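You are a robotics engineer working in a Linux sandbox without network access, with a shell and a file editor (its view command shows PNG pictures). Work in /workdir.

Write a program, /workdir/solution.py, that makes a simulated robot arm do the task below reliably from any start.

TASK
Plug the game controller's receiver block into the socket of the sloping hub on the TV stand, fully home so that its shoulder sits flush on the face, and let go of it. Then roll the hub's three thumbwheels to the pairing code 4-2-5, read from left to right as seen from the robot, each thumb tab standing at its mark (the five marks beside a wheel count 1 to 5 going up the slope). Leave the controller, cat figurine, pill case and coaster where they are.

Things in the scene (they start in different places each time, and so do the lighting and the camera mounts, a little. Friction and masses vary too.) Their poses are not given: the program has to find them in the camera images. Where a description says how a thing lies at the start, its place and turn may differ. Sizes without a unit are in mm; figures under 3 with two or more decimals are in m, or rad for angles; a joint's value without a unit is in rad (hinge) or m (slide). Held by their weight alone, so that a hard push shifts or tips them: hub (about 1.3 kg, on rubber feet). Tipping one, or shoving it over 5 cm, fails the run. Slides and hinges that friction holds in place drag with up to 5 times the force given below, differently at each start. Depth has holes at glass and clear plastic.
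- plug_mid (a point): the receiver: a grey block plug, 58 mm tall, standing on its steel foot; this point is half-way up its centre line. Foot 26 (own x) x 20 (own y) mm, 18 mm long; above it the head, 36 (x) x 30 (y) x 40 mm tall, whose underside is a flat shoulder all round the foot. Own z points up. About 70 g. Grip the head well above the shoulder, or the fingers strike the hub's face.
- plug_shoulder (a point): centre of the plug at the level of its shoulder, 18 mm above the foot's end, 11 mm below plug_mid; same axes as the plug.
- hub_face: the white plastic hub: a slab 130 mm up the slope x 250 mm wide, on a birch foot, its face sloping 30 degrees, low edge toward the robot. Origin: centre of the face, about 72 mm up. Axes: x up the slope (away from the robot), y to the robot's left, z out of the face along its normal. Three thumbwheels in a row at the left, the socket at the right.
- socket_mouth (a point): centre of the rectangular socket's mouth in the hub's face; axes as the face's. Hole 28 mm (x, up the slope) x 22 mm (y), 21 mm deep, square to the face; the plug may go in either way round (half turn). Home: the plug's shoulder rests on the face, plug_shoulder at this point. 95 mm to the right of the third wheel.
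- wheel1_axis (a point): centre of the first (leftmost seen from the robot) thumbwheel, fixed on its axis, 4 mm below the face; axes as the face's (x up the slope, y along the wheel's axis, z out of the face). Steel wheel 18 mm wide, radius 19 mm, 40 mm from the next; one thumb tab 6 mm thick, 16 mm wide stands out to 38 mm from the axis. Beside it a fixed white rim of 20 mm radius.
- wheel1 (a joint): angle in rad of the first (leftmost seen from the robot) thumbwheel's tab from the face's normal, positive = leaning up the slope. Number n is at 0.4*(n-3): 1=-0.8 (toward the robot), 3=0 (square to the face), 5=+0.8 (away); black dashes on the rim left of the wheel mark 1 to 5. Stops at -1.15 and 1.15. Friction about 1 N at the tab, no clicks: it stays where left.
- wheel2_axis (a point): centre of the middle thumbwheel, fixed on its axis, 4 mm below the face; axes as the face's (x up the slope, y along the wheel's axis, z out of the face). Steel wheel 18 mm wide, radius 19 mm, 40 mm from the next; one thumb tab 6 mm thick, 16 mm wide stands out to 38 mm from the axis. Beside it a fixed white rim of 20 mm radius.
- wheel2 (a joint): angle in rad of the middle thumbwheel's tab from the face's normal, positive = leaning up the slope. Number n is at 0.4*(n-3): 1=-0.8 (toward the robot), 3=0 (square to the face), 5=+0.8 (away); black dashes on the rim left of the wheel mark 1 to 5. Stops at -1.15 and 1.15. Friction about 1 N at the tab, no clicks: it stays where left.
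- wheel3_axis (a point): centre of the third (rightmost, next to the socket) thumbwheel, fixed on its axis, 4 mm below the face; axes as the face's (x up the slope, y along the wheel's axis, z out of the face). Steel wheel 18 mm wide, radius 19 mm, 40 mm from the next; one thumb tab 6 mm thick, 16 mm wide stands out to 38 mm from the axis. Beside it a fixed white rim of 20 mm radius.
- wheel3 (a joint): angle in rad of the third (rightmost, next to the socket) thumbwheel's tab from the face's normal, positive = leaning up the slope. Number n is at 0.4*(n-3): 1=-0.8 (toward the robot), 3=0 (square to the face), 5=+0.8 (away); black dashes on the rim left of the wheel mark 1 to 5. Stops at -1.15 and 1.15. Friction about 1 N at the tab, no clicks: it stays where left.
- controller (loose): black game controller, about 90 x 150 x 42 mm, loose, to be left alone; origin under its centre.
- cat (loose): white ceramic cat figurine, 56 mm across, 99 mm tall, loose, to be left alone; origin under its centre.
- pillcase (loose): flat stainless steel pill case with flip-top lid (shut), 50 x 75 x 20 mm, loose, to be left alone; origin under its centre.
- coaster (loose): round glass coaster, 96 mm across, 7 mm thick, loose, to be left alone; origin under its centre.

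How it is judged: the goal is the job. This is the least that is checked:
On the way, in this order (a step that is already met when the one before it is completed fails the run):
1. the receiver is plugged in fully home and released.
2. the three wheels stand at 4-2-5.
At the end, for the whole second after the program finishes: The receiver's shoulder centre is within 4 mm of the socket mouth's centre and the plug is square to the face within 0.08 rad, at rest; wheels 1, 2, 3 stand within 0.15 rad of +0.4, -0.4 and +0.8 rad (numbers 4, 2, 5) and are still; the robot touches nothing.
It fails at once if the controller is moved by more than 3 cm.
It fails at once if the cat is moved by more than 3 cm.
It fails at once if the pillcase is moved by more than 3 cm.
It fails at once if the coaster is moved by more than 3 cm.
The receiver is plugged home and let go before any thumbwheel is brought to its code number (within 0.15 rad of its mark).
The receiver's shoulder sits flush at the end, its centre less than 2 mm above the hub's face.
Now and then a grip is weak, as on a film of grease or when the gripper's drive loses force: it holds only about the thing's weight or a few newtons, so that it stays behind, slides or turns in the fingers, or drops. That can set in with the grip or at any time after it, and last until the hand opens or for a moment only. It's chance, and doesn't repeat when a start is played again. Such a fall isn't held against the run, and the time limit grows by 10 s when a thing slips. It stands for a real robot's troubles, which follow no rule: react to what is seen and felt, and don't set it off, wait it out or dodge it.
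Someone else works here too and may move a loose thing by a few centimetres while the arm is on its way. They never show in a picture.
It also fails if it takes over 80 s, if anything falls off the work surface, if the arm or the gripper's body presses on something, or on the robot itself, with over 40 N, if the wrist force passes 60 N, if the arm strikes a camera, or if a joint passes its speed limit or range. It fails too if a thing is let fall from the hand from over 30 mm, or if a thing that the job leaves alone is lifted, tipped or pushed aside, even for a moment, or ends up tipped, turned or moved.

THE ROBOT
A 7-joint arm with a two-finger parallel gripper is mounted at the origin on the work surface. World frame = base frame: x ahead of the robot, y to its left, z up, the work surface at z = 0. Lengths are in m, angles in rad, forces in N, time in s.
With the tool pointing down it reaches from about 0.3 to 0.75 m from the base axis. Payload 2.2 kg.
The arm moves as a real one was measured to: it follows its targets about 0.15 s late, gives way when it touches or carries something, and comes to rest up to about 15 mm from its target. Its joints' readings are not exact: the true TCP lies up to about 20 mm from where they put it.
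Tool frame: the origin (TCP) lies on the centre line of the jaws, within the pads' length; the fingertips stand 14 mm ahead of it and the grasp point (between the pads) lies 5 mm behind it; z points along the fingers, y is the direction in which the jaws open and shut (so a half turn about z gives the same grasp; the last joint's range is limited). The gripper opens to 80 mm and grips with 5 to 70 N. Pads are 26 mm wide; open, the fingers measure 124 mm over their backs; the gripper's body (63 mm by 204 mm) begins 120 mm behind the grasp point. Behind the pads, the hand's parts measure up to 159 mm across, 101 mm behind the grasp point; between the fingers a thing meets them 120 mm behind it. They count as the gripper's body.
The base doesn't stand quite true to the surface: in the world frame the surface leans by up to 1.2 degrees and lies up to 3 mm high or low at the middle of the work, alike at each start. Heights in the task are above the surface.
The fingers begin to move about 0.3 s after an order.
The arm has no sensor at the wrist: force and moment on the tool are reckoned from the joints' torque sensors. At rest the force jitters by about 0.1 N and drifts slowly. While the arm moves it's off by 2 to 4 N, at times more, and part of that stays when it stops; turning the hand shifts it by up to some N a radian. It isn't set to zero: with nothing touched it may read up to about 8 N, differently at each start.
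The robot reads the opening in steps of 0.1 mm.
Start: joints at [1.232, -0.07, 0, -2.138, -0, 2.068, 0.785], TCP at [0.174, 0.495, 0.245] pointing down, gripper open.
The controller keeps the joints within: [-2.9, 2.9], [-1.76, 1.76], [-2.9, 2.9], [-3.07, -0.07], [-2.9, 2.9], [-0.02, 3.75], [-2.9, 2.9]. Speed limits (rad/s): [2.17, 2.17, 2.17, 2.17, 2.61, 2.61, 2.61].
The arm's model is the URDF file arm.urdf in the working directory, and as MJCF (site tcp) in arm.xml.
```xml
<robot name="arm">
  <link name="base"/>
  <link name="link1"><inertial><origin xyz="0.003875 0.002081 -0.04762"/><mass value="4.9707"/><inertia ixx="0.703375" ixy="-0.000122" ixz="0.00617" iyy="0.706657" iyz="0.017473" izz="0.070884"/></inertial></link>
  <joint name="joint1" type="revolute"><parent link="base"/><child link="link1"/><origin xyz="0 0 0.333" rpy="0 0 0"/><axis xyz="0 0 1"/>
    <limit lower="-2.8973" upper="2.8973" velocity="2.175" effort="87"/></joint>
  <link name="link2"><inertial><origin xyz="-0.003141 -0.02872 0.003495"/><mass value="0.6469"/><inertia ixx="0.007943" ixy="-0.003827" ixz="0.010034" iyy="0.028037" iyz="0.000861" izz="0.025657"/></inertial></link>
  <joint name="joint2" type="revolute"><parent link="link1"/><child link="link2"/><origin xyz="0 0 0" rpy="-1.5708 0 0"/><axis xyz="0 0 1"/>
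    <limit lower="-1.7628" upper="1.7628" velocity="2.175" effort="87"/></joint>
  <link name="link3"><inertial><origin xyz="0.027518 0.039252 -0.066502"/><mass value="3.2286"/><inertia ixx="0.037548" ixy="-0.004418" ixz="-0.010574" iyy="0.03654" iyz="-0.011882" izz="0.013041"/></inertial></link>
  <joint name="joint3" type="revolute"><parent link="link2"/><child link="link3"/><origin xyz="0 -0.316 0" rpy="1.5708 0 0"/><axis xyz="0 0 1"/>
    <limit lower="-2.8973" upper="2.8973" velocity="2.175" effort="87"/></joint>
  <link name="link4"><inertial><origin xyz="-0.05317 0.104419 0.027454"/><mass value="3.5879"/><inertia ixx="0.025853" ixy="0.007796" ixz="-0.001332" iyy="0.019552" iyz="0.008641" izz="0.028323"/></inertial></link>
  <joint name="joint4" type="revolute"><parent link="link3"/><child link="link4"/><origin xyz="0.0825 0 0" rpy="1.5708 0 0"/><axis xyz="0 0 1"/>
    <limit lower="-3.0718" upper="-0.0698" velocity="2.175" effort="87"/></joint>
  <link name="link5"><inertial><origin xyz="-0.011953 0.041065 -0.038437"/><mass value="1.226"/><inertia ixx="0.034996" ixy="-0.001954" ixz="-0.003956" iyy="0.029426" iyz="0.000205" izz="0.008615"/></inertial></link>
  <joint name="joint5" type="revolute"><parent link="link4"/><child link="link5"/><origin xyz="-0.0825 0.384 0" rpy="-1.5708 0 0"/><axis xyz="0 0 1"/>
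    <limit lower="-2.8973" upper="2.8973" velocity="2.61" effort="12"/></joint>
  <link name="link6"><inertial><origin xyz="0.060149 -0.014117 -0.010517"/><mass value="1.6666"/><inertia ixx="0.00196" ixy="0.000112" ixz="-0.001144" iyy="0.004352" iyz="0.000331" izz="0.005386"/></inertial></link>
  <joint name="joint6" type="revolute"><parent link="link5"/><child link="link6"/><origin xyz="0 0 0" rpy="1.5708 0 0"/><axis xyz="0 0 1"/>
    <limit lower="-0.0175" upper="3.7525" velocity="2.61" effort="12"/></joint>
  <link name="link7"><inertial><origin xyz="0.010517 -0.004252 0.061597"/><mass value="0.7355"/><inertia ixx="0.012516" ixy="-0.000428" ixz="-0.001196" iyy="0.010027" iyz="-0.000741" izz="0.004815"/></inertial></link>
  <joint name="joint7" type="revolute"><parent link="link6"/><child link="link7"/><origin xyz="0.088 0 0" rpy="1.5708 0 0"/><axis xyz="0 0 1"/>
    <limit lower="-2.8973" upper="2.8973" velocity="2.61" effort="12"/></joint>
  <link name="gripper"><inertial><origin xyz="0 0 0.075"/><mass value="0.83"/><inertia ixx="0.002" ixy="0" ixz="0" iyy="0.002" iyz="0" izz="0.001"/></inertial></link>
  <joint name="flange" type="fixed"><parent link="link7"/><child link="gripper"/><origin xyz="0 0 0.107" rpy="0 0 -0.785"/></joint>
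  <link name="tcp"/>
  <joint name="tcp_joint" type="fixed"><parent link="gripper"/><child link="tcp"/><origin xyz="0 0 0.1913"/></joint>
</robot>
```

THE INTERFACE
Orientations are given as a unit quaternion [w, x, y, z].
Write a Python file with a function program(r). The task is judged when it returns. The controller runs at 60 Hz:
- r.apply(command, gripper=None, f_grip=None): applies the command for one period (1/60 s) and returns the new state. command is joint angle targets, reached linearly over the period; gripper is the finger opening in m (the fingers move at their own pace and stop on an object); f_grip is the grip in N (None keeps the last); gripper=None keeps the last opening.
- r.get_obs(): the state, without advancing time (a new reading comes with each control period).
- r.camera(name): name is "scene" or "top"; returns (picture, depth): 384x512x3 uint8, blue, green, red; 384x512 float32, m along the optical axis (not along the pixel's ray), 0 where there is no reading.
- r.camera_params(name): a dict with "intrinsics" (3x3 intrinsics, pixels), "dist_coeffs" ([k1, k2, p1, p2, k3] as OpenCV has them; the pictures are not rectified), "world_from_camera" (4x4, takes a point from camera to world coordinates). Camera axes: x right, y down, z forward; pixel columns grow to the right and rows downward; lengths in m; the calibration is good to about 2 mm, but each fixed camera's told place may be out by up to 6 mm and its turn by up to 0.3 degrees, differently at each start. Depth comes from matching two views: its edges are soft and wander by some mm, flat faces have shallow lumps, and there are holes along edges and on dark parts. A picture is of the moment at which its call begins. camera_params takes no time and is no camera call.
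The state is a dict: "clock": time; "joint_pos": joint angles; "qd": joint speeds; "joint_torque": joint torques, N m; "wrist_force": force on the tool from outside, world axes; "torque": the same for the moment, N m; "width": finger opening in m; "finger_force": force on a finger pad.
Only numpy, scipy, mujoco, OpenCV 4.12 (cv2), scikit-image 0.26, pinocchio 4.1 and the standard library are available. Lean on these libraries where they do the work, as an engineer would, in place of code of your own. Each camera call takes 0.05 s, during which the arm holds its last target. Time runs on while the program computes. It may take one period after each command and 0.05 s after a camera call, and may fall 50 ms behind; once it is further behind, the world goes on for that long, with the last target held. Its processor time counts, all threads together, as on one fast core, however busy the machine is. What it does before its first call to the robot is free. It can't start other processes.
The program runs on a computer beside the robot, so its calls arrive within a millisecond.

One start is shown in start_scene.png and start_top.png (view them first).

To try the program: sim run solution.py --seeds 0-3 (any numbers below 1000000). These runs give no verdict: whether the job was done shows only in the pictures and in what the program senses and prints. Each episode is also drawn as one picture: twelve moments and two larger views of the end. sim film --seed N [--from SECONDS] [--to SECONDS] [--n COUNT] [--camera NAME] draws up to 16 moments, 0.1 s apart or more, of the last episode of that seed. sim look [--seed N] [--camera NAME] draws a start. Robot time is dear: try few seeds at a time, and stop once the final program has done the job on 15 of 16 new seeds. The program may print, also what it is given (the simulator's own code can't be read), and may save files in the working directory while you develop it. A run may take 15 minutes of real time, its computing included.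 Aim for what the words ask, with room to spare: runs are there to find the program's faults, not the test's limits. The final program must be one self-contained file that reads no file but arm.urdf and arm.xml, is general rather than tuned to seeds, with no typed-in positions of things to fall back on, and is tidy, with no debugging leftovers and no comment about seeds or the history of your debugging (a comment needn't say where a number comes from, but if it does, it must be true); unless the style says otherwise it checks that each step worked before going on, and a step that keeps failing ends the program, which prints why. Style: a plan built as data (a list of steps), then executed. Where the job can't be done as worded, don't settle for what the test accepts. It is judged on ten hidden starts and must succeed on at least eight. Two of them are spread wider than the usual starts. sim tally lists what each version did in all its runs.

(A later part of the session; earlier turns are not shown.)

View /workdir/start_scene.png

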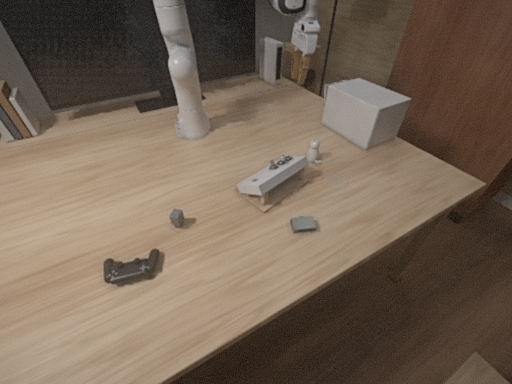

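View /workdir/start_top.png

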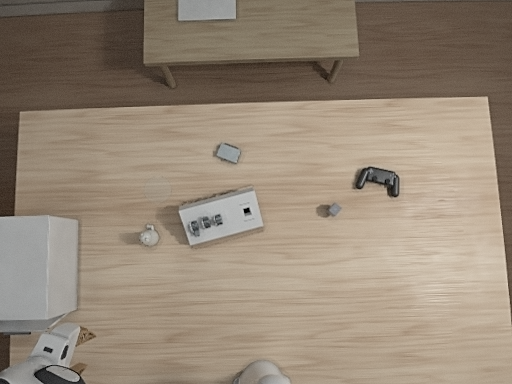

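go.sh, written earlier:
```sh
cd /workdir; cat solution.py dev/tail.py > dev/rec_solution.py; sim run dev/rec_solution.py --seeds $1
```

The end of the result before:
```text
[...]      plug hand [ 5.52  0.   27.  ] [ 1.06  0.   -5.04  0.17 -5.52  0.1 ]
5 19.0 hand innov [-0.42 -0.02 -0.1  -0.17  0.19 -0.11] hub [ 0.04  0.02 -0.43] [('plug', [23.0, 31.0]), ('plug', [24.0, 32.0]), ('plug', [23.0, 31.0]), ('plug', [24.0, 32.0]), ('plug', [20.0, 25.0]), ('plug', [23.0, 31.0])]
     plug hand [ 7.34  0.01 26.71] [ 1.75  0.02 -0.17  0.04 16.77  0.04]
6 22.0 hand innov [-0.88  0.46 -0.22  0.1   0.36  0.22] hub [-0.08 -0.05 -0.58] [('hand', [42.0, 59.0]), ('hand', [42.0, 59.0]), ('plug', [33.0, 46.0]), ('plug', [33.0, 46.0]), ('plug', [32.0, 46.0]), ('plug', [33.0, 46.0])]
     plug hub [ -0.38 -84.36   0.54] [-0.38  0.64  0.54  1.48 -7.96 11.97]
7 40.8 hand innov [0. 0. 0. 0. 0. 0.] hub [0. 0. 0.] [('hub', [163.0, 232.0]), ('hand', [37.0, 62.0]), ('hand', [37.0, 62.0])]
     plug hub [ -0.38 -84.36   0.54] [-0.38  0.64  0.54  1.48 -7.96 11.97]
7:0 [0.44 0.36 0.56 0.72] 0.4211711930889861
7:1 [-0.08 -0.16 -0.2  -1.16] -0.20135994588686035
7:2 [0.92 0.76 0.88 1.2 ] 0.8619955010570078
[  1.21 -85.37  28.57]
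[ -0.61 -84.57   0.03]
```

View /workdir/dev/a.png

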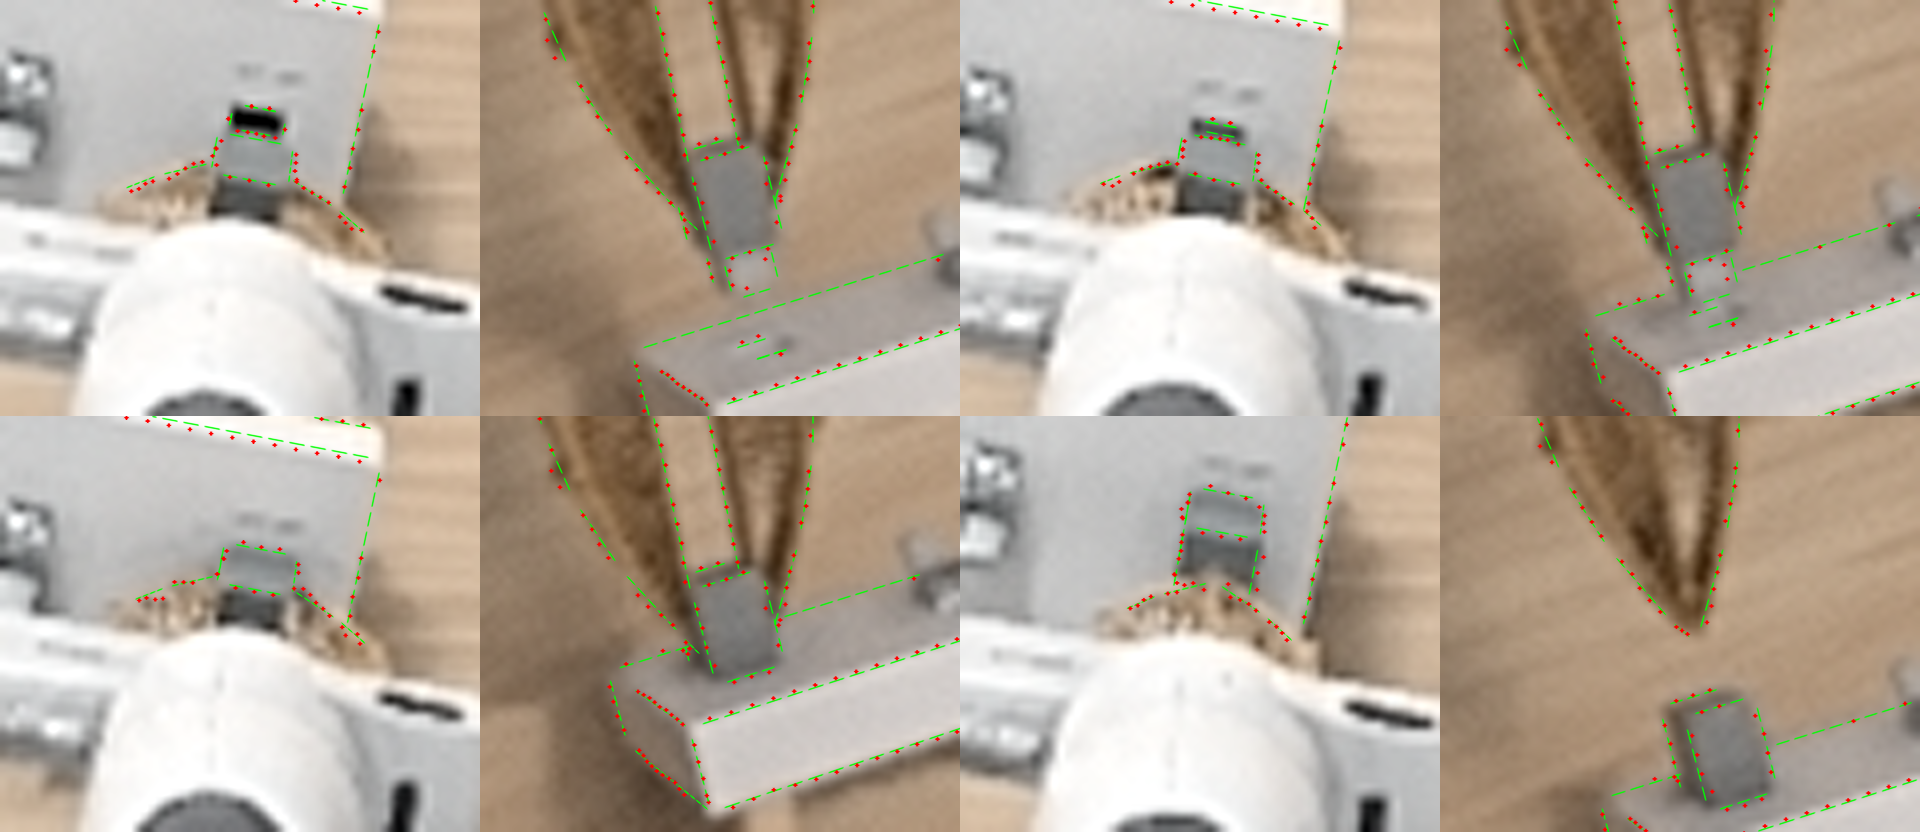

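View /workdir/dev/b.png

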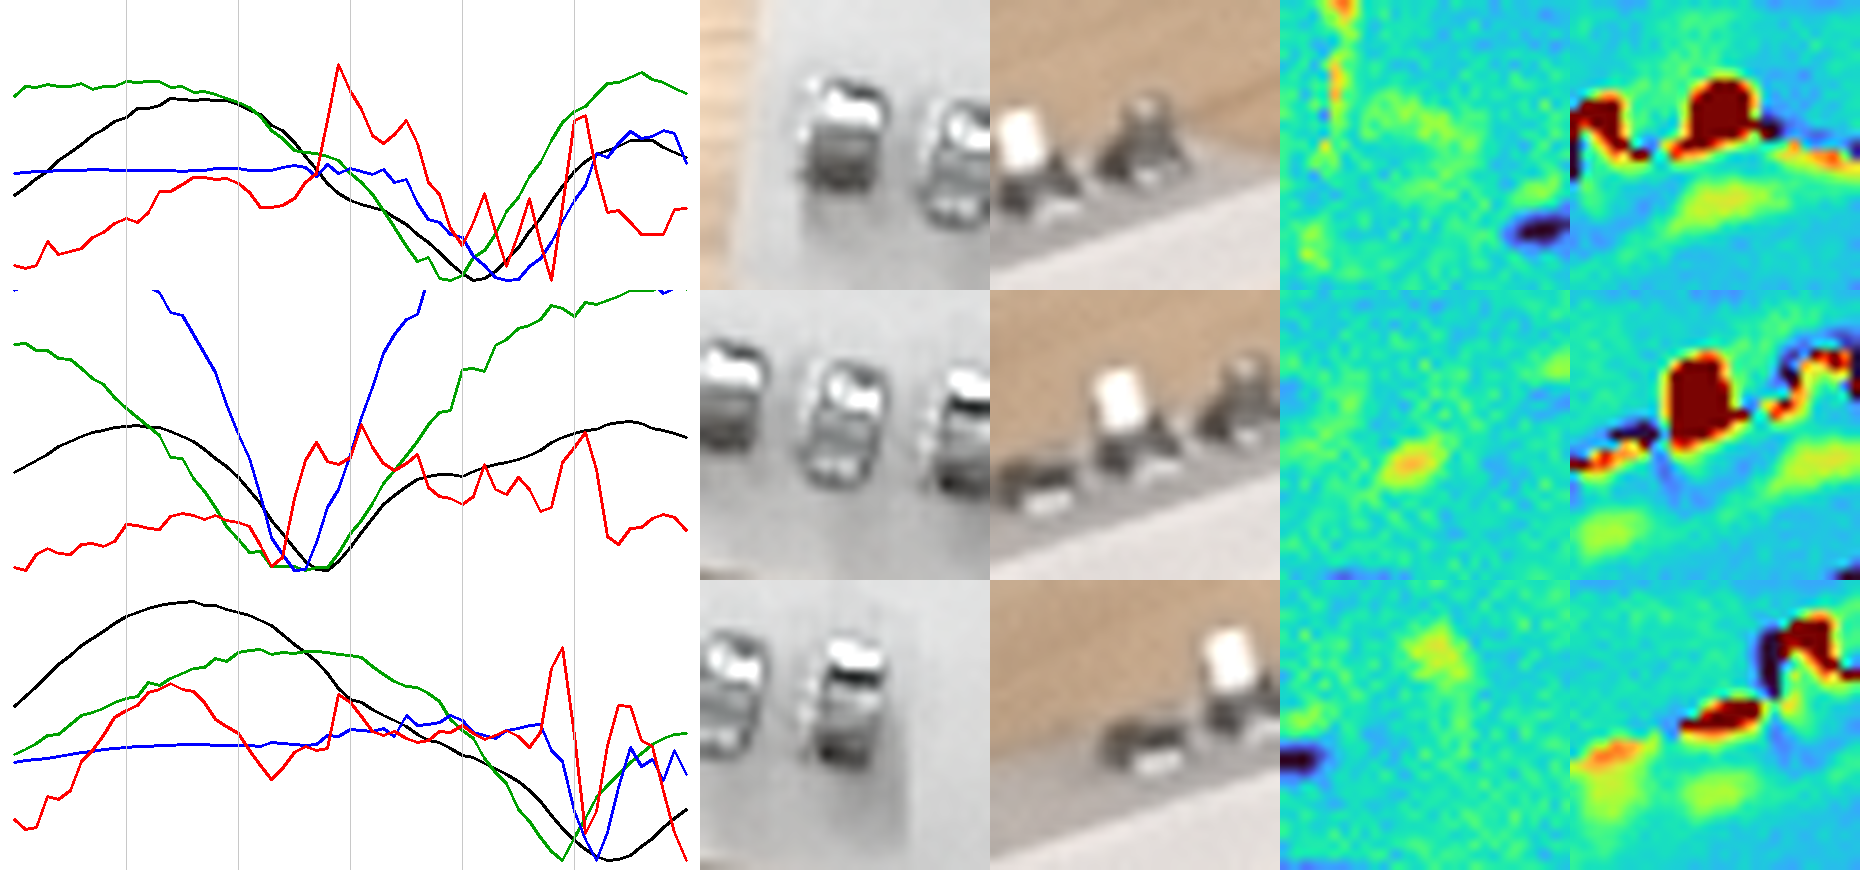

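```bash
cd /workdir && cat > dev/s9.py <<'E'
from rp import *
R=[]
for k in sys.argv[1:]:
    L=load(k);i=len(L['looks'])-1;b=at(L,i);b.refit({'hub':1});row=[]
    for n in CAMERAS:
        cam=b.cameras[n];H=b.in_camera(n,'hub',b.x);c=np.round(cam.project(carry(H,AXLES[1]+(0,0,.016)))).astype(int);z=16;w,h=28,17
        im=cv2.resize(np.clip(cam.picture[c[1]-h:c[1]+h+1,c[0]-w:c[0]+w+1]*1.1,0,255).astype(np.uint8),None,fx=z,fy=z,interpolation=cv2.INTER_CUBIC)
        for j in range(3):
            for a,col in ((MARKS[j],(0,255,0)),(MARKS[j]+.2,(0,0,255))):
                P=((cam.project(carry(H@pose(AXLES[j],(0,a,0)),TAB.corners))-c+(w+.5,h+.5))*z).astype(int)
                for e in TAB.edges:
                    if min(TAB.corners[e[0],2],TAB.corners[e[1],2])>.03:cv2.line(im,tuple(P[e[0]]),tuple(P[e[1]]),col,1)
        row.append(im)
    R.append(np.hstack(row))
cv2.imwrite('dev/a.png',np.vstack(R))
E
python dev/s9.py 9570 2783 3985
```

View /workdir/dev/a.png

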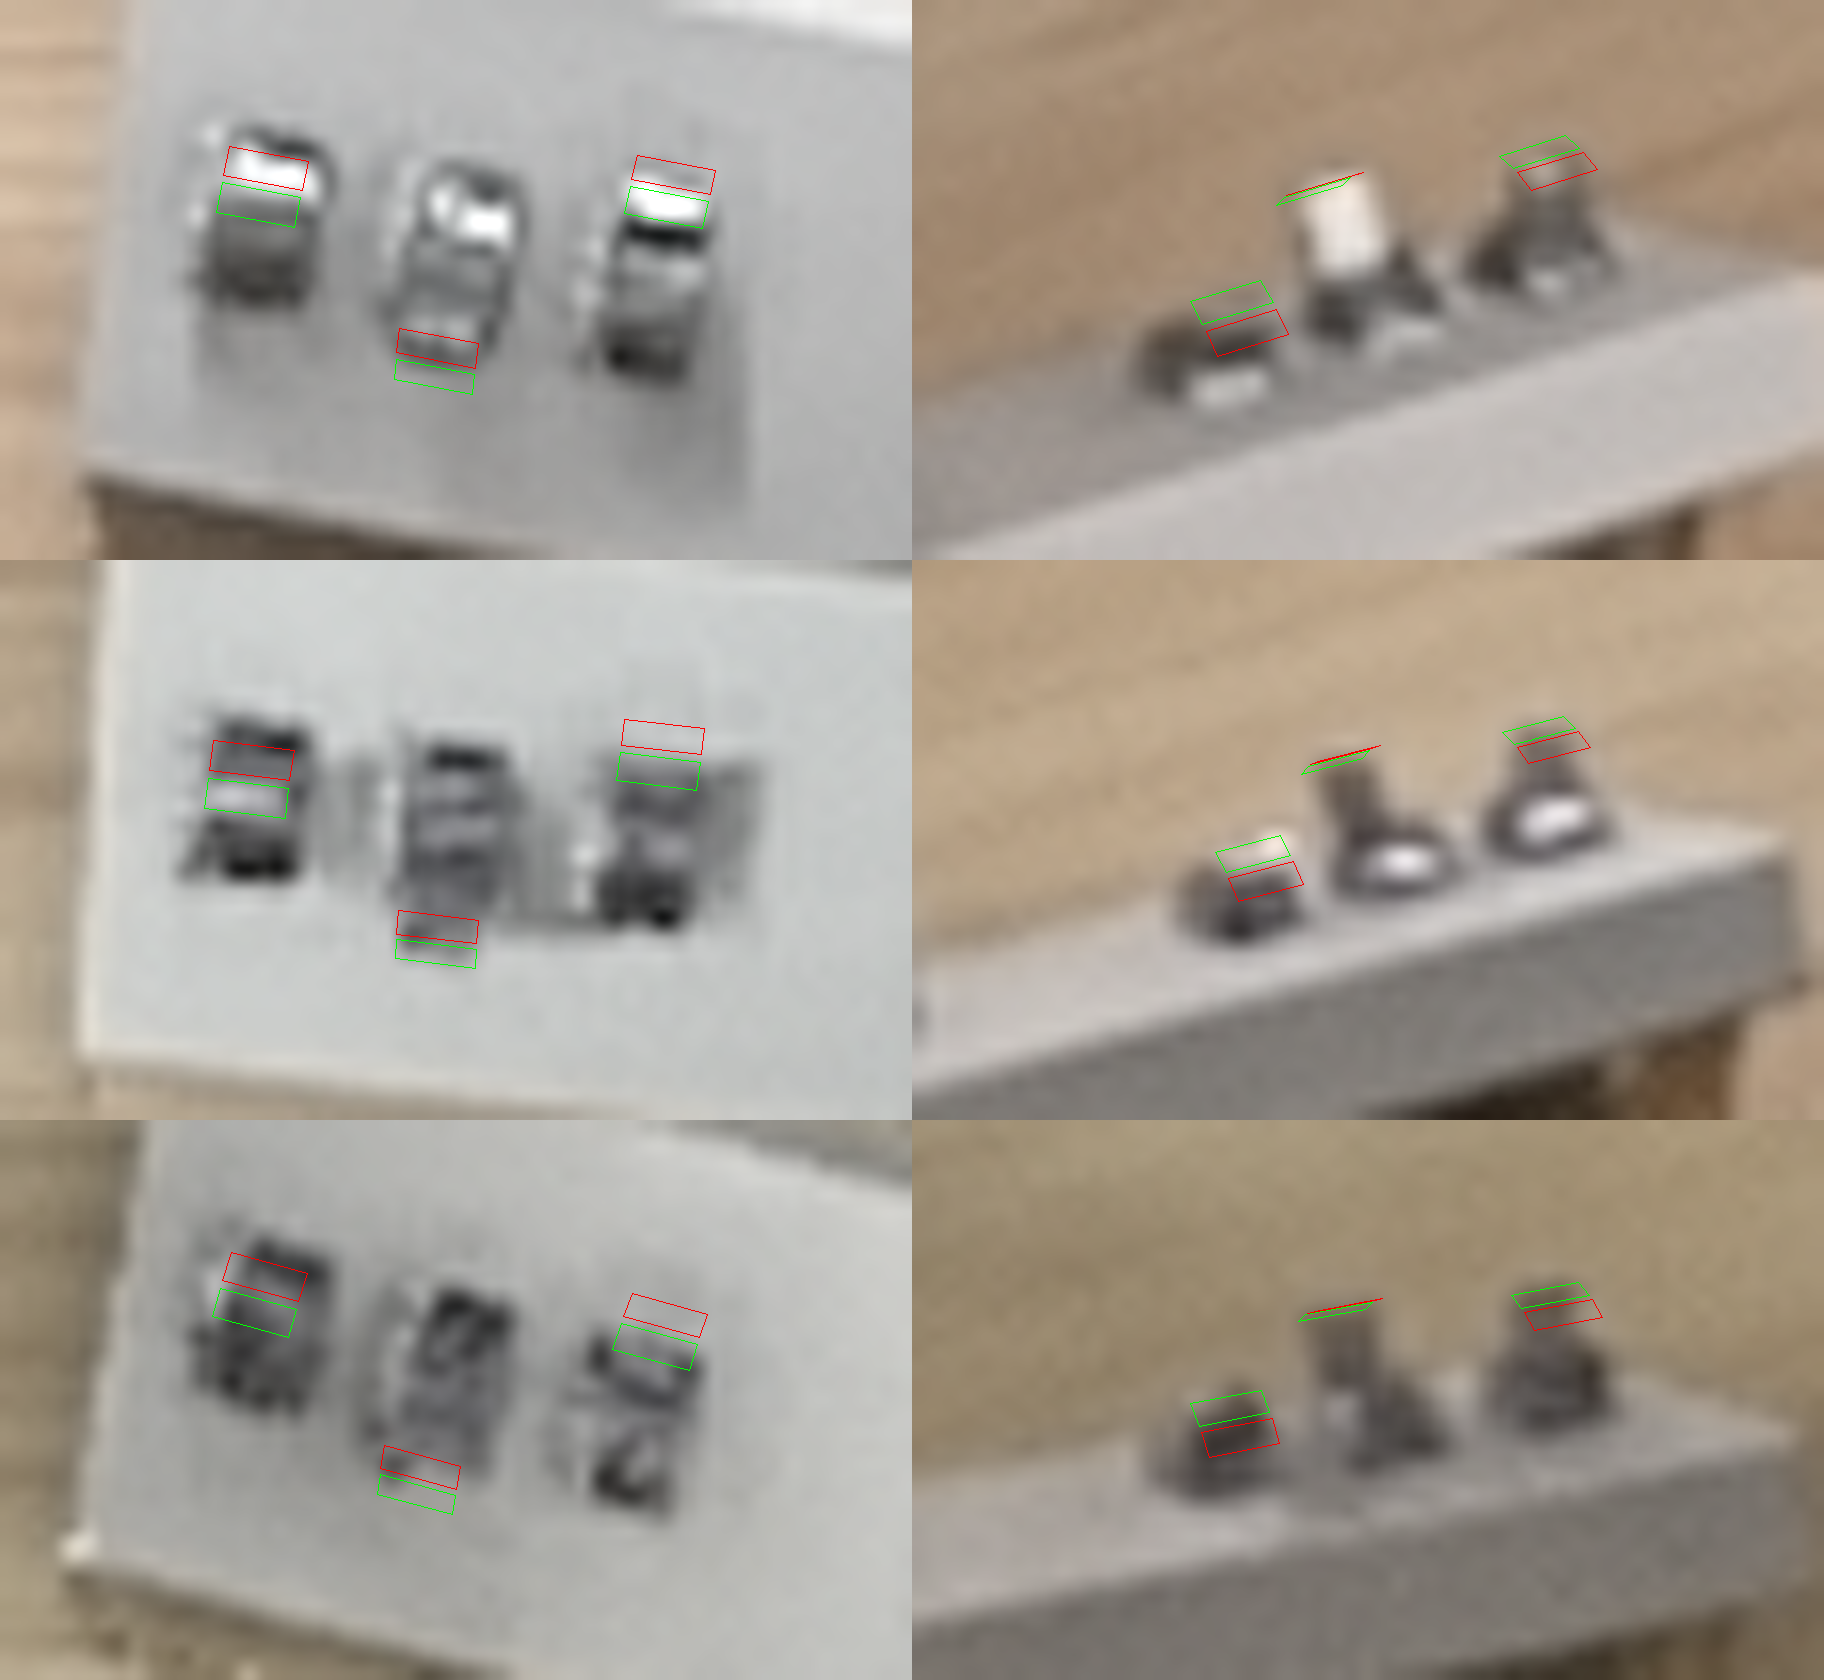

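```bash
cd /workdir && cat > dev/s10.py <<'E'
from rp import *
from scipy.optimize import brentq
import itertools
def tabangle(T,way):
    # angle at which tab just touches finger side, T tool in axle frame
    P=carry(T,[(way*HALF_PAD,0,TIP-s*MM) for s in np.arange(0,25,.25)])
    def gap(a):
        l=carry(pose(turn=(0,-a,0)),P);m=l[:,2]<TAB_REACH
        return (-TAB_HALF-way*l[m,0]).min() if m.any() else 1
    A=np.arange(-1.3,1.3,.005)*way
    for a in A:
        if gap(a)>0 and gap(a)<.5:return a
    return np.nan
for k in sys.argv[1:]:
    L=load(k);b=at(L,len(L['looks'])-1);x0=b.x.copy();b.loosen(Belief.HUB,[.002,.002,.01]);b.refit({'hub':2});S=L['steps']
    tabs=list(MARKS)
    for w in (2,1,0)*2:tabs[w]=read_tab(b,w,tabs)
    print(k,'hub moved',(b.x-x0)[b.HUB]*1e3,'start',np.array(L['looks'][1]['tabs']),'end err',np.array(tabs)-MARKS)
    ff=np.array([s[1]['finger_force']*(s[1]['width']<.004) for s in S])
    lab,n=ndimage.label(ndimage.binary_closing(ff>.08,iterations=25))
    for j in range(1,n+1):
        I=np.flatnonzero(lab==j)
        if len(I)<30:continue
        def T(i):
            x=S[i][2];return inv(b.frame('hub',x))@b.hand(S[i][1]['joint_pos'],x)
        w=np.argmin([abs(T(I[0])[1,3]-a[1]) for a in AXLES]);A=inv(pose(AXLES[w]))
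        X=np.array([T(i)[0,3] for i in I]);way=np.sign(X[-1]-X[0]);far=I[np.argmax(way*X)]
        print('   wheel',w+1,'way',way,'t %.1f'%S[I[0]][1]['clock'],'ff %.1f'%np.median(ff[I]),'first %.2f far %.2f release %.2f'%tuple(tabangle(A@T(i),way) for i in (I[0],far,I[-1])),'read',round(tabs[w],2),'rel mm %.1f'%(1e3*way*(T(far)[0,3]-T(I[-1])[0,3])))
E
python dev/s10.py 9570 2783 3985 9968 2902 4820 1 0
```

```text
9570 hub moved [ 0.05 -0.12 -0.1 ] start [-0.27  0.5  -0.58] end err [0.02 0.2  0.06]
   wheel 3 way 1.0 t 24.7 ff 1.6 first -0.72 far 0.81 release 0.76 read 0.86 rel mm 1.4
   wheel 2 way -1.0 t 31.2 ff 2.3 first 0.34 far -0.41 release -0.35 read -0.2 rel mm 1.6
   wheel 1 way 1.0 t 36.2 ff 1.9 first -0.41 far 0.41 release 0.37 read 0.42 rel mm 1.0
2783 hub moved [-0.03  0.07 -0.12] start [-0.85  0.88 -0.11] end err [0.01 0.03 0.02]
   wheel 3 way 1.0 t 25.4 ff 0.8 first -0.18 far 0.79 release 0.77 read 0.82 rel mm 1.0
   wheel 2 way -1.0 t 33.0 ff 1.7 first 0.82 far -0.43 release -0.38 read -0.37 rel mm 1.5
   wheel 1 way 1.0 t 40.7 ff 1.2 first -1.02 far 0.41 release 0.39 read 0.41 rel mm 0.9
3985 hub moved [-0.06  0.09  0.14] start [-0.28  0.52  0.15] end err [-0.08  0.15 -0.11]
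   wheel 3 way 1.0 t 21.9 ff 1.3 first 0.15 far 0.81 release 0.73 read 0.69 rel mm 3.0
   wheel 2 way -1.0 t 28.7 ff 0.8 first 0.45 far -0.40 release -0.36 read -0.25 rel mm 1.3
   wheel 1 way 1.0 t 35.1 ff 1.0 first -0.22 far 0.40 release 0.36 read 0.32 rel mm 1.4
9968 hub moved [-0.07  0.05 -0.73] start [-0.44  0.16 -0.85] end err [-0.01  0.07 -0.04]
   wheel 3 way 1.0 t 19.4 ff 2.3 first -0.95 far 0.83 release 0.77 read 0.76 rel mm 2.9
   wheel 2 way -1.0 t 27.2 ff 1.6 first 0.13 far -0.43 release -0.39 read -0.33 rel mm 1.3
   wheel 1 way 1.0 t 34.2 ff 1.9 first -0.40 far 0.38 release 0.38 read 0.39 rel mm 0.0
2902 hub moved [-0.12 -0.    0.05] start [-0.47  0.08 -0.  ] end err [-0.01 -0.07  0.04]
   wheel 3 way 1.0 t 21.8 ff 1.3 first -0.03 far 0.82 release 0.78 read 0.84 rel mm 2.0
   wheel 2 way -1.0 t 28.5 ff 0.6 first 0.09 far -0.42 release -0.39 read -0.47 rel mm 0.8
   wheel 1 way 1.0 t 34.5 ff 1.0 first -0.44 far 0.42 release 0.40 read 0.39 rel mm 0.8
4820 hub moved [-0.01 -0.39 -2.98] start [-0.78  0.24 -0.64] end err [-1.19  0.72 -1.41]
   wheel 3 way 1.0 t 68.0 ff 0.9 first -0.69 far 0.82 release 0.78 read -0.61 rel mm 1.4
   wheel 2 way -1.0 t 73.7 ff 1.9 first 0.41 far -0.43 release -0.38 read 0.32 rel mm 1.6
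1 hub moved [-0.19  0.02 -0.22] start [-0.57  0.79  0.11] end err [-0.02  0.08 -0.06]
   wheel 3 way 1.0 t 21.5 ff 0.6 first 0.06 far 0.79 release 0.77 read 0.74 rel mm 0.8
   wheel 2 way -1.0 t 29.1 ff 2.1 first 0.82 far -0.41 release -0.35 read -0.32 rel mm 2.0
   wheel 1 way 1.0 t 37.9 ff 1.2 first -0.47 far 0.39 release 0.36 read 0.38 rel mm 1.0
Traceback (most recent call last):
  File "/workdir/dev/s10.py", line 15, in <module>
    L=load(k);b=at(L,len(L['looks'])-1);x0=b.x.copy();b.loosen(Belief.HUB,[.002,.002,.01]);b.refit({'hub':2});S=L['steps']
                                                                                                                ~^^^^^^^^^
KeyError: 'steps'
```

```bash
cd /workdir && cat > dev/s11.py <<'E'
from rp import *
R=[]
for k in sys.argv[1:]:
    L=load(k);n=len(L['looks'])
    for i in range(n-4,n):
        b=at(L,i);rel=lambda:inv(b.frame('hub'))@b.frame('hand');T0=rel()
        b.forget(Belief.SLACK,3*MM,b.x[Belief.SLACK].copy());b.fit({'hub':1});m=b.refit({'hand':3});
        print(k,i,'w %.0f'%(L['looks'][i]['w']*1e3),'at',T0[:3,3]*1e3,'innov',twist(T0,rel())*1e3,m['hand'],'slack',b.x[Belief.SLACK]*1e3)
        if k==sys.argv[1]:R.append(show(b,b.frame('hand')[:3,3]+(0,0,.01),(30,26),8))
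    print('   joints',b.x[b.JOINTS]*1e3)
cv2.imwrite('dev/a.png',np.vstack([np.hstack(R[i:i+2]) for i in range(0,len(R),2)]))
E
python dev/s11.py 9570 2783 3985 9968 2902 1; python dev/s3.py 9570 24.2 28.4 6
```

View /workdir/dev/a.png

```text
9570 4 w 28 at [  0.41 -85.17  56.23] innov [-0.47 -0.02 -1.8   0.19  0.19  0.63] [59.03 80.  ] slack [ 0.68 -0.38 -2.47]
9570 5 w 28 at [ -2.83 -84.45  27.71] innov [-2.1   0.22 -3.06  0.23  0.94  0.87] [52.68 81.  ] slack [ 0.03  0.03 -3.87]
9570 6 w 0 at [ -1.73 -84.93  84.58] innov [-1.57  0.62 -0.89  0.35  0.31  0.09] [41.04 59.  ] slack [-0.91  0.6  -1.89]
9570 7 w 0 at [-50.59  48.49 111.27] innov [-0.08  1.17  0.54  0.36  0.04  0.21] [37.27 62.  ] slack [-0.72  1.31 -0.04]
   joints [  1.51   6.59   2.4  -17.64   0.99  -4.77 -11.64]
2783 6 w 0 at [-14.2   10.57 175.95] innov [ 1.41  0.9   0.63  0.75  0.84 -0.01] [50.8 62. ] slack [1.   0.89 1.05]
2783 7 w 0 at [-39.11  48.99 132.14] innov [ 0.62 -0.79 -1.42  0.42  0.31  0.17] [51.55 62.  ] slack [ 1.4  -0.24 -0.54]
2783 8 w 0 at [-51.01  89.27 110.91] innov [ 1.01 -0.43 -0.57 -0.58  0.69  0.27] [50.76 62.  ] slack [ 1.62 -0.36 -0.3 ]
2783 9 w 0 at [-50.02  89.26 110.9 ] innov [ 0.35 -0.34 -0.53 -0.05  0.43  0.27] [52.26 62.  ] slack [ 1.24 -0.24 -0.38]
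   joints [  2.21  10.89  -0.   -10.58  -2.95 -10.65 -15.61]
3985 6 w 0 at [-50.97   9.54 111.43] innov [ 0.61  0.53 -0.14  0.63 -0.24  0.45] [52.75 62.  ] slack [0.86 0.61 0.04]
3985 7 w 0 at [-51.76  47.72 111.11] innov [ 0.45  0.07 -0.22  0.23 -0.36 -0.53] [50.24 62.  ] slack [ 0.73  0.27 -0.05]
3985 8 w 0 at [-51.21  87.56 111.07] innov [ 0.41 -0.05 -0.54  0.14 -0.2   0.28] [51.84 62.  ] slack [ 0.83  0.13 -0.36]
3985 9 w 0 at [-51.91  87.69 110.69] innov [ 0.37  0.11 -0.1   0.03 -0.1  -0.26] [50.52 62.  ] slack [ 0.53  0.18 -0.1 ]
   joints [  3.94   8.97  -1.89  -9.35  -0.41 -16.09 -12.76]
9968 6 w 0 at [-38.98   9.08 132.49] innov [-0.65 -0.28 -1.64  0.35 -0.48  0.39] [52.55 62.  ] slack [ 0.34  0.09 -1.59]
9968 7 w 0 at [-51.16  49.31 110.59] innov [ 0.11 -0.53 -1.08  0.36  0.26  0.16] [49.05 62.  ] slack [ 0.8  -0.22 -1.53]
9968 8 w 0 at [-50.69  89.53 111.07] innov [-0.11  0.25 -0.77  0.29  0.12 -0.19] [52.28 63.  ] slack [ 0.74  0.17 -0.94]
9968 9 w 0 at [-50.94  90.12 110.73] innov [-0.12 -0.34 -0.65  0.05  0.12 -0.19] [52.81 63.  ] slack [ 0.63 -0.01 -1.05]
   joints [  1.16   6.56   2.66 -14.33  -0.47  -9.75 -21.27]
2902 6 w 0 at [-50.64   9.04 111.07] innov [ 2.15 -0.73 -0.79 -0.1   0.55 -0.17] [54.01 63.  ] slack [2.04 0.14 0.27]
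2902 7 w 0 at [-50.77  48.72 111.05] innov [ 1.46 -0.87  0.32  0.02  0.94 -0.43] [53.94 63.  ] slack [ 2.07 -0.18  0.93]
2902 8 w 0 at [-51.37  87.64 111.84] innov [ 0.63 -0.38 -0.07  0.3   0.79  0.54] [52.47 62.  ] slack [ 1.52 -0.03  0.4 ]
2902 9 w 0 at [-50.94  88.24 110.86] innov [ 0.46 -0.08 -0.6  -0.16  0.73 -0.14] [54.26 62.  ] slack [ 1.21  0.25 -0.2 ]
   joints [  4.05   2.87   1.57 -14.15  -0.83  -7.28 -14.66]
1 6 w 0 at [-64.81   9.42  85.45] innov [ 1.33  0.15 -0.6  -1.08  0.91  0.38] [46.19 62.  ] slack [ 1.38 -0.03  0.21]
1 7 w 0 at [-64.69  50.33  84.24] innov [ 0.42 -0.52 -0.48 -0.52  0.67  0.2 ] [49.51 62.  ] slack [ 1.08 -0.41 -0.21]
1 8 w 0 at [-65.22  90.98  85.58] innov [-0.17  0.26 -0.69 -0.2   0.81 -0.35] [49.62 62.  ] slack [ 0.81  0.15 -0.9 ]
1 9 w 0 at [-64.98  90.15  85.51] innov [ 0.55  0.01 -0.65  0.09  0.64 -0.21] [49.44 62.  ] slack [ 1.07 -0.12 -0.44]
   joints [  0.88   7.61  -1.71  -8.32   2.53 -13.93 -21.18]
24.29   [-45.9  10.7  32.3] err [ 0.4  0.7 -0.1  0.7 -0.4  0.2] F [-0.9 -3.4  1.5] w 0.5 0.0
24.39   [-44.3  11.1  32.5] err [ 1.8  1.1  0.1  1.2 -2.6  0. ] F [-1.6 -5.3 -0.3] w 0.5 0.0
24.49   [-41.   11.9  33.1] err [ 4.3  1.9  0.7  2.5 -7.4 -0.6] F [-0.8 -6.4  0.8] w 0.5 0.0
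24.59   [-39.8  11.9  33.2] err [ 3.9  2.   0.8  2.5 -8.6 -1.4] F [-1.8 -4.2  1. ] w 0.5 0.0
24.69   [-39.4  11.3  33.2] err [ 2.   1.4  0.3  1.8 -7.1 -3.2] F [-1.  -5.   1.7] w 0.5 0.0
24.79   [-38.1  10.8  33.4] err [ 0.4  0.9 -0.3  1.2 -4.  -3. ] F [-1.9 -3.7  0.7] w 0.5 1.0
24.89   [-37.8  11.   33.7] err [-2.7  1.  -1.2 -0.5  2.8 -1.6] F [-1.6 -4.1 -0.8] w 0.5 1.4
24.99   [-35.9  10.9  34.5] err [-4.4  1.  -1.8 -1.6  6.9 -0.8] F [-3.8 -4.7  1.3] w 0.5 1.9
25.09   [-31.9  10.8  36.7] err [-3.8  0.9 -1.3 -1.4  6.2 -0.3] F [-4.9 -3.6  1.4] w 0.5 1.8
25.19   [-25.6  10.5  39.3] err [-1.1  0.6 -0.2 -0.4  1.7 -0.5] F [-4.3 -3.2 -0.4] w 0.5 1.5
25.29   [-20.3   9.9  41. ] err [ 0.4 -0.1  0.4 -0.4 -0.5 -0.5] F [-3.4 -2.8  0.8] w 0.5 1.4
25.39   [-17.4   9.5  41.6] err [-0.5 -0.5  0.3 -1.2  1.3 -0.2] F [-2.7 -3.5  0.9] w 0.5 1.4
25.49   [-14.7   9.3  42. ] err [-1.7 -0.7  0.3 -1.7  3.1 -0.1] F [-4.1 -4.   2. ] w 0.5 1.4
25.59   [-10.9   9.1  41.9] err [-1.9 -0.8  0.3 -1.7  3.2 -0.2] F [-4.5 -4.4  0.1] w 0.5 1.6
25.69   [-7.1  9.1 41.3] err [-1.9 -0.9  0.3 -1.8  3.5 -0.1] F [-4.4 -3.5  0.4] w 0.5 1.7
25.79   [-3.3  9.  40.4] err [-1.7 -0.9  0.4 -1.6  3.2 -0.4] F [-5.8 -3.7  0.5] w 0.5 1.8
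25.89   [-0.1  9.1 39.4] err [-1.4 -0.9  0.5 -1.4  2.8 -0.4] F [-5.3 -3.8  0.4] w 0.5 1.7
25.99   [ 2.2  9.2 38.4] err [-1.1 -0.8  0.6 -1.6  2.6 -0.3] F [-5.5 -4.5  1.8] w 0.5 1.7
26.09   [ 4.2  9.3 37.7] err [-0.6 -0.7  0.7 -1.3  1.4 -0.2] F [-5.2 -5.1  1.8] w 0.5 1.6
26.19   [ 4.6  9.2 37.1] err [-0.8 -0.8  0.5 -1.3  1.6 -0.1] F [-5.9 -4.   2.9] w 0.5 1.6
26.29   [ 4.6  9.2 37. ] err [-1.  -0.8  0.6 -1.3  1.7 -0.2] F [-5.8 -3.9  2.8] w 0.5 1.6
26.39   [ 4.5  9.1 37. ] err [-1.1 -0.9  0.5 -1.4  1.8 -0.2] F [-5.5 -3.5  3. ] w 0.5 1.6
26.49   [ 4.7  9.2 37. ] err [-0.9 -0.8  0.6 -1.3  1.5 -0.1] F [-5.4 -3.7  2.6] w 0.5 1.6
26.59   [ 5.2  9.3 36.7] err [-0.6 -0.7  0.5 -1.2  1.2 -0.3] F [-4.5 -4.5  1.9] w 0.5 1.6
26.69   [ 6.2  9.3 36. ] err [-0.1 -0.7  0.3 -1.   0.7 -0.3] F [-3.7 -5.   0.7] w 0.5 1.7
26.79   [ 7.4  9.5 35.2] err [ 0.3 -0.5  0.1 -0.7  0.3  0.1] F [-4.2 -4.2  1.1] w 0.5 1.6
26.89   [ 8.1  9.5 34.4] err [ 0.4 -0.5 -0.1 -0.6  0.1  0.1] F [-3.1 -5.4  1.8] w 0.5 1.6
26.99   [ 8.5  9.5 34.1] err [ 0.3 -0.5 -0.  -0.6 -0.1 -0. ] F [-3.7 -5.7  2.4] w 0.5 1.6
27.09   [ 8.5  9.5 34. ] err [ 0.  -0.5  0.1 -0.7  0.1 -0.1] F [-3.6 -5.6  2.6] w 0.5 1.6
27.19   [ 8.5  9.5 34. ] err [ 0.  -0.5  0.1 -0.7  0.1 -0.1] F [-3.4 -5.6  2.7] w 0.5 1.6
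27.29   [ 8.5  9.5 34. ] err [-0.  -0.5  0.1 -0.7  0.1 -0. ] F [-3.3 -6.1  2.7] w 0.5 1.6
27.39   [ 8.5  9.5 34. ] err [-0.  -0.5  0.1 -0.7  0.1 -0.1] F [-3.3 -6.   2.5] w 0.5 1.6
27.49   [ 8.   9.6 33.9] err [ 0.2 -0.4 -0.2 -0.5  0.5  0.2] F [-2.3 -5.5  2.1] w 0.5 1.2
27.59   [ 7.5 10.6 34.5] err [ 2.6  0.6 -1.   2.7 -2.7  0.6] F [-0.2 -5.7  1.8] w 0.5 0.3
27.69   [ 6.8 11.6 34.9] err [ 4.8  1.6 -1.8  5.4 -5.8  2.8] F [ 0.7 -6.2  0.5] w 0.5 0.0
27.79   [ 6.4 12.  35. ] err [ 4.8  2.  -1.9  5.1 -6.   3.8] F [ 1.2 -6.6  0.4] w 0.5 0.0
27.89   [ 7.2 12.2 36. ] err [ 5.7  2.2 -0.9  5.1 -8.2  3.2] F [ 0.5 -5.8  0.7] w 0.5 0.0
27.99   [ 8.  12.5 38.2] err [  6.3   2.5   0.4   6.2 -11.1   2.5] F [ 0.5 -5.1 -1.1] w 0.5 0.0
28.09   [ 9.5 12.2 44.9] err [  6.5   2.1   1.1   6.2 -14.1   2. ] F [-0.2 -4.9 -0.5] w 0.5 0.0
28.19   [ 9.2 11.3 55. ] err [ 4.1  1.2 -0.   2.5 -9.9  1.3] F [ 0.8 -3.7  0.4] w 0.5 0.0
28.29   [ 7.2 10.  61.4] err [ 1.   0.  -1.1 -1.2 -3.3 -2.1] F [ 1.3 -3.5 -0.1] w 0.5 0.0
28.39   [ 7.   9.5 63.5] err [ 0.5 -0.5 -0.5 -1.5 -2.4 -3.7] F [ 0.4 -4.3 -1.1] w 0.5 0.0
```

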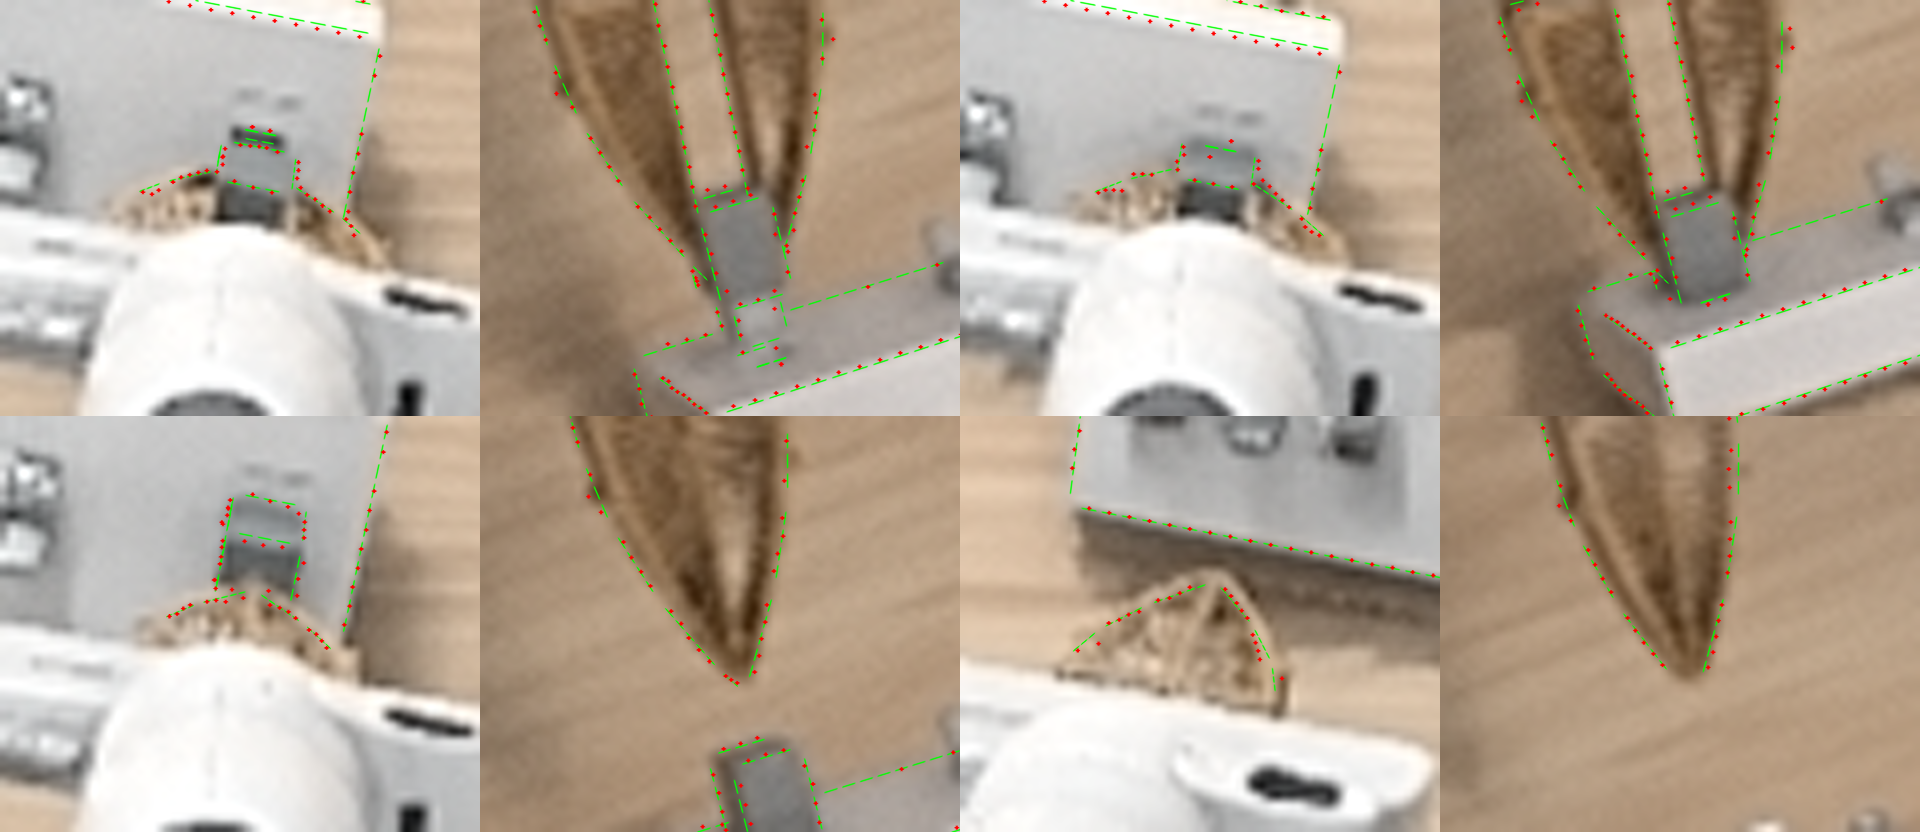

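```bash
cd /workdir && cat > /tmp/e.py <<'E'
import sys;sys.path.insert(0,'dev');from ed import *
rep("        self.views = views\n","")
rep('''    def go_along(self):''','''    def touch(self, limit):
        """Press on only until the fingers feel something; return whether they did within the limit."""
        for _ in range(round(3 / DT)):
            self.step(6.0)
            if self.arm.touching or self.travel > limit:
                break
        return self.arm.touching

    def go_along(self):''')
rep('''    @property
    def tool(self):
        return self.belief.hand(self.q)
''','''    @property
    def touching(self):
        return self.obs["finger_force"] > 0.1

    @property
    def tool(self):
        return self.belief.hand(self.q)
''')
rep("PAD_GIVE = 0.15 * MM        # of a fingertip per newton","PAD_GIVE = 0.7 * MM         # of the fingertips per newton of finger force")
between('''    def look(self, hub=False, frames=2):''','''        start = belief.save()
        doubt =''','''    def match_hub(self):
        belief, start = self.belief, self.belief.save()
        belief.loosen(Belief.HUB, [0.7 * MM, 0.7 * MM, 0.004])
        if share(belief.fit({"hub": 2})["hub"]) < 0.45:
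            belief.restore(start)
            belief.loosen(Belief.HUB, [0.03, 0.03, 0.2])
            if share(belief.refit({"hub": 12}, 3)["hub"]) < 0.4:
                belief.restore(start)
                raise StepFailed("the hub is not where it was")

    def look(self, hub=False, frames=2):
        """Take pictures and correct the hand's pose, and the hub's if asked."""
        belief = self.belief
        self.shoot(frames)
        belief.forget(Belief.SLACK, 1 * MM)
        belief.loosen(Belief.JOINTS, 0.0007)
        if hub:
            self.match_hub()
''')
rep('''        self.look(hub=True, frames=3)
        return self.update_tabs()''','''        self.shoot(3)
        self.match_hub()
        return self.update_tabs()''')
rep('''    def choose_lean(self):''','''    def corner_at(self, side, place):
        """The tool pose that puts the shut fingertips' uphill (+1) or downhill (-1) corner at a place on the hub."""
        return self.at_hub(place) @ pose((-side * HALF_PAD, 0, -TIP))

    def feel_slab(self, side, place, normal):
        """Touch the slab with a corner of the fingertips, correct the hand's pose by it, and return the correction."""
        arm, belief, gap = self.arm, self.belief, 6 * MM
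        hover = np.add(place, np.multiply(gap, normal))
        arm.move(self.corner_at(side, hover), speed=0.12, force_limit=15.0)
        arm.settle(2 * MM, 0.3)
        press = Press(arm, -belief.frame("hub")[:3, :3] @ normal)
        felt = press.touch(2.5 * gap)

        def distance(x):
            return (carry(inv(belief.frame("hub", x)) @ belief.hand(arm.q, x), (side * HALF_PAD, 0, TIP)) - place) @ normal

        error = distance(belief.x)
        good = felt and abs(error) < gap
        if good:
            belief.loosen(Belief.SLACK, 2 * MM * abs(press.direction))
            belief.observe(distance, 0.3 * MM)
        arm.move(self.corner_at(side, hover), speed=0.12)
        if not good:
            arm.move(self.corner_at(side, (*hover[:2], 0.05)))
            self.look(hub=True)
            raise StepFailed("the hub was not felt where it is seen")
        return error

    def choose_lean(self):''')
rep('''            corner = carry(pose(turn=(0, self.lean, 0)) @ DOWN, (HALF_PAD, 0, TIP))     # it touches first
            top = self.at_hub(SOCKET + (0, 0, offset[2] + HEAD_HEIGHT + 6 * MM) - corner)
''','''            top = self.corner_at(1, SOCKET + (0, 0, offset[2] + HEAD_HEIGHT + 6 * MM))
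''')
rep('''    def roll(self, wheel):''','''    def gauge(self):
        """The cameras place the hand to some millimetres; touching the face and the top edge does better."""
        on_face, on_edge = np.array([58, -30, 0]) * MM, np.array([65 * MM, AXLES[1][1], -6 * MM])
        self.arm.move(self.corner_at(1, on_face + (0, 0, 0.045)))
        height = self.feel_slab(1, on_face, (0, 0, 1))
        self.arm.move(self.corner_at(-1, on_edge + (0.008, -0.03, 0.024)))
        uphill = self.feel_slab(-1, on_edge, (1, 0, 0))
        self.arm.move(self.corner_at(-1, on_edge + (0.006, 0, 0.056)))
        return f"the hand was taken to be {height / MM:+.1f} mm higher and {uphill / MM:+.1f} mm further up the slope"

    def short_of_time(self):
        return self.robot.get_obs()["clock"] > TIME_LIMIT - 27

    def roll(self, wheel):''')
rep('''CODE = (4, 2, 5)''','''TIME_LIMIT = 80
CODE = (4, 2, 5)''')
rep('''            unloaded = arm.force.copy()
            arm.move(*map(touching''','''            unloaded = arm.integral.copy()
            arm.move(*map(touching''')
rep('''            give = min(self.PAD_GIVE * np.linalg.norm(arm.force - unloaded), 1.2 * MM)
''','''            give = min(self.PAD_GIVE * arm.obs["finger_force"], 2 * MM)
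''')
rep('''            touched = arm.obs["finger_force"] > 0.1 or np.linalg.norm(arm.force - unloaded) > 3.0
            self.felt[wheel] = arm.settle(0.7 * MM, 1.0) < 1.5 * MM and touched
''','''            touched = arm.touching
            self.felt[wheel] = arm.settle(0.7 * MM, 1.0) < 1.5 * MM and (touched or arm.touching)
            arm.integral = unloaded
''')
rep('''    Step("roll wheel 3",''','''    Step("gauge fingertips", Job.gauge, skip_if=Job.short_of_time),
    Step("roll wheel 3",''')
done()
E
python /tmp/e.py; cat dev/ed.py; python - <<'E'
import sys;sys.path.insert(0,'dev')
from rp import *
L=load('9570');f=np.array([(s[1]['clock'],s[1]['finger_force']) for s in L['steps']]);m=(f[:,0]>21.9)&(f[:,0]<24.5);print(f[m,1].max(),f[m,1].std())
E
bash dev/go.sh 7
```

```text
s=open('/workdir/solution.py').read()
def rep(a,b):
    global s
    assert s.count(a)==1,(a,s.count(a));s=s.replace(a,b)
def between(a,b,new):
    global s
    assert s.count(a)==1,(a,s.count(a));i=s.index(a);j=s.index(b,i);s=s[:i]+new+s[j:]
def done():open('/workdir/solution.py','w').write(s)
0.0 0.0
seed 7: ran (49.46 s, 1.09 s of it while the program computed)
  peaks (forces smoothed over 0.04 s; joint_speed as a share of its limit): {'wrist_N': 13.34, 'joint_speed': 0.51}
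  printed:
      0.7 s  survey: hub at [ 0.601  0.042 -0.163], tabs at -0.27, +0.50, -0.58
      3.1 s  locate plug: on the table at [ 0.394 -0.378  0.016]
      8.1 s  take plug: fingers at 28.0 mm
     11.1 s  present plug: it has slid +2, +0 mm and turned -0.00 rad in the fingers
     16.8 s  insert plug: 21.6 mm deep after 0.7 s of searching
     18.3 s  release plug: done
     19.8 s  seat plug: shoulder +0.5 mm off the face, tilt 0.014 rad
     27.5 s  gauge fingertips: the hand was taken to be +0.4 mm higher and -5.2 mm further up the slope
     34.4 s  roll wheel 3: the tab was felt at its mark
     41.1 s  roll wheel 2: the tab was felt at its mark
     46.3 s  roll wheel 1: the tab was felt at its mark
     48.1 s  inspect: tabs at +0.37, -0.29, +0.70
    The plug is home and the code is set.
    rec 9570
seed 7 drawn, picture: /workdir/pics/film_24_7.png
1 run
```

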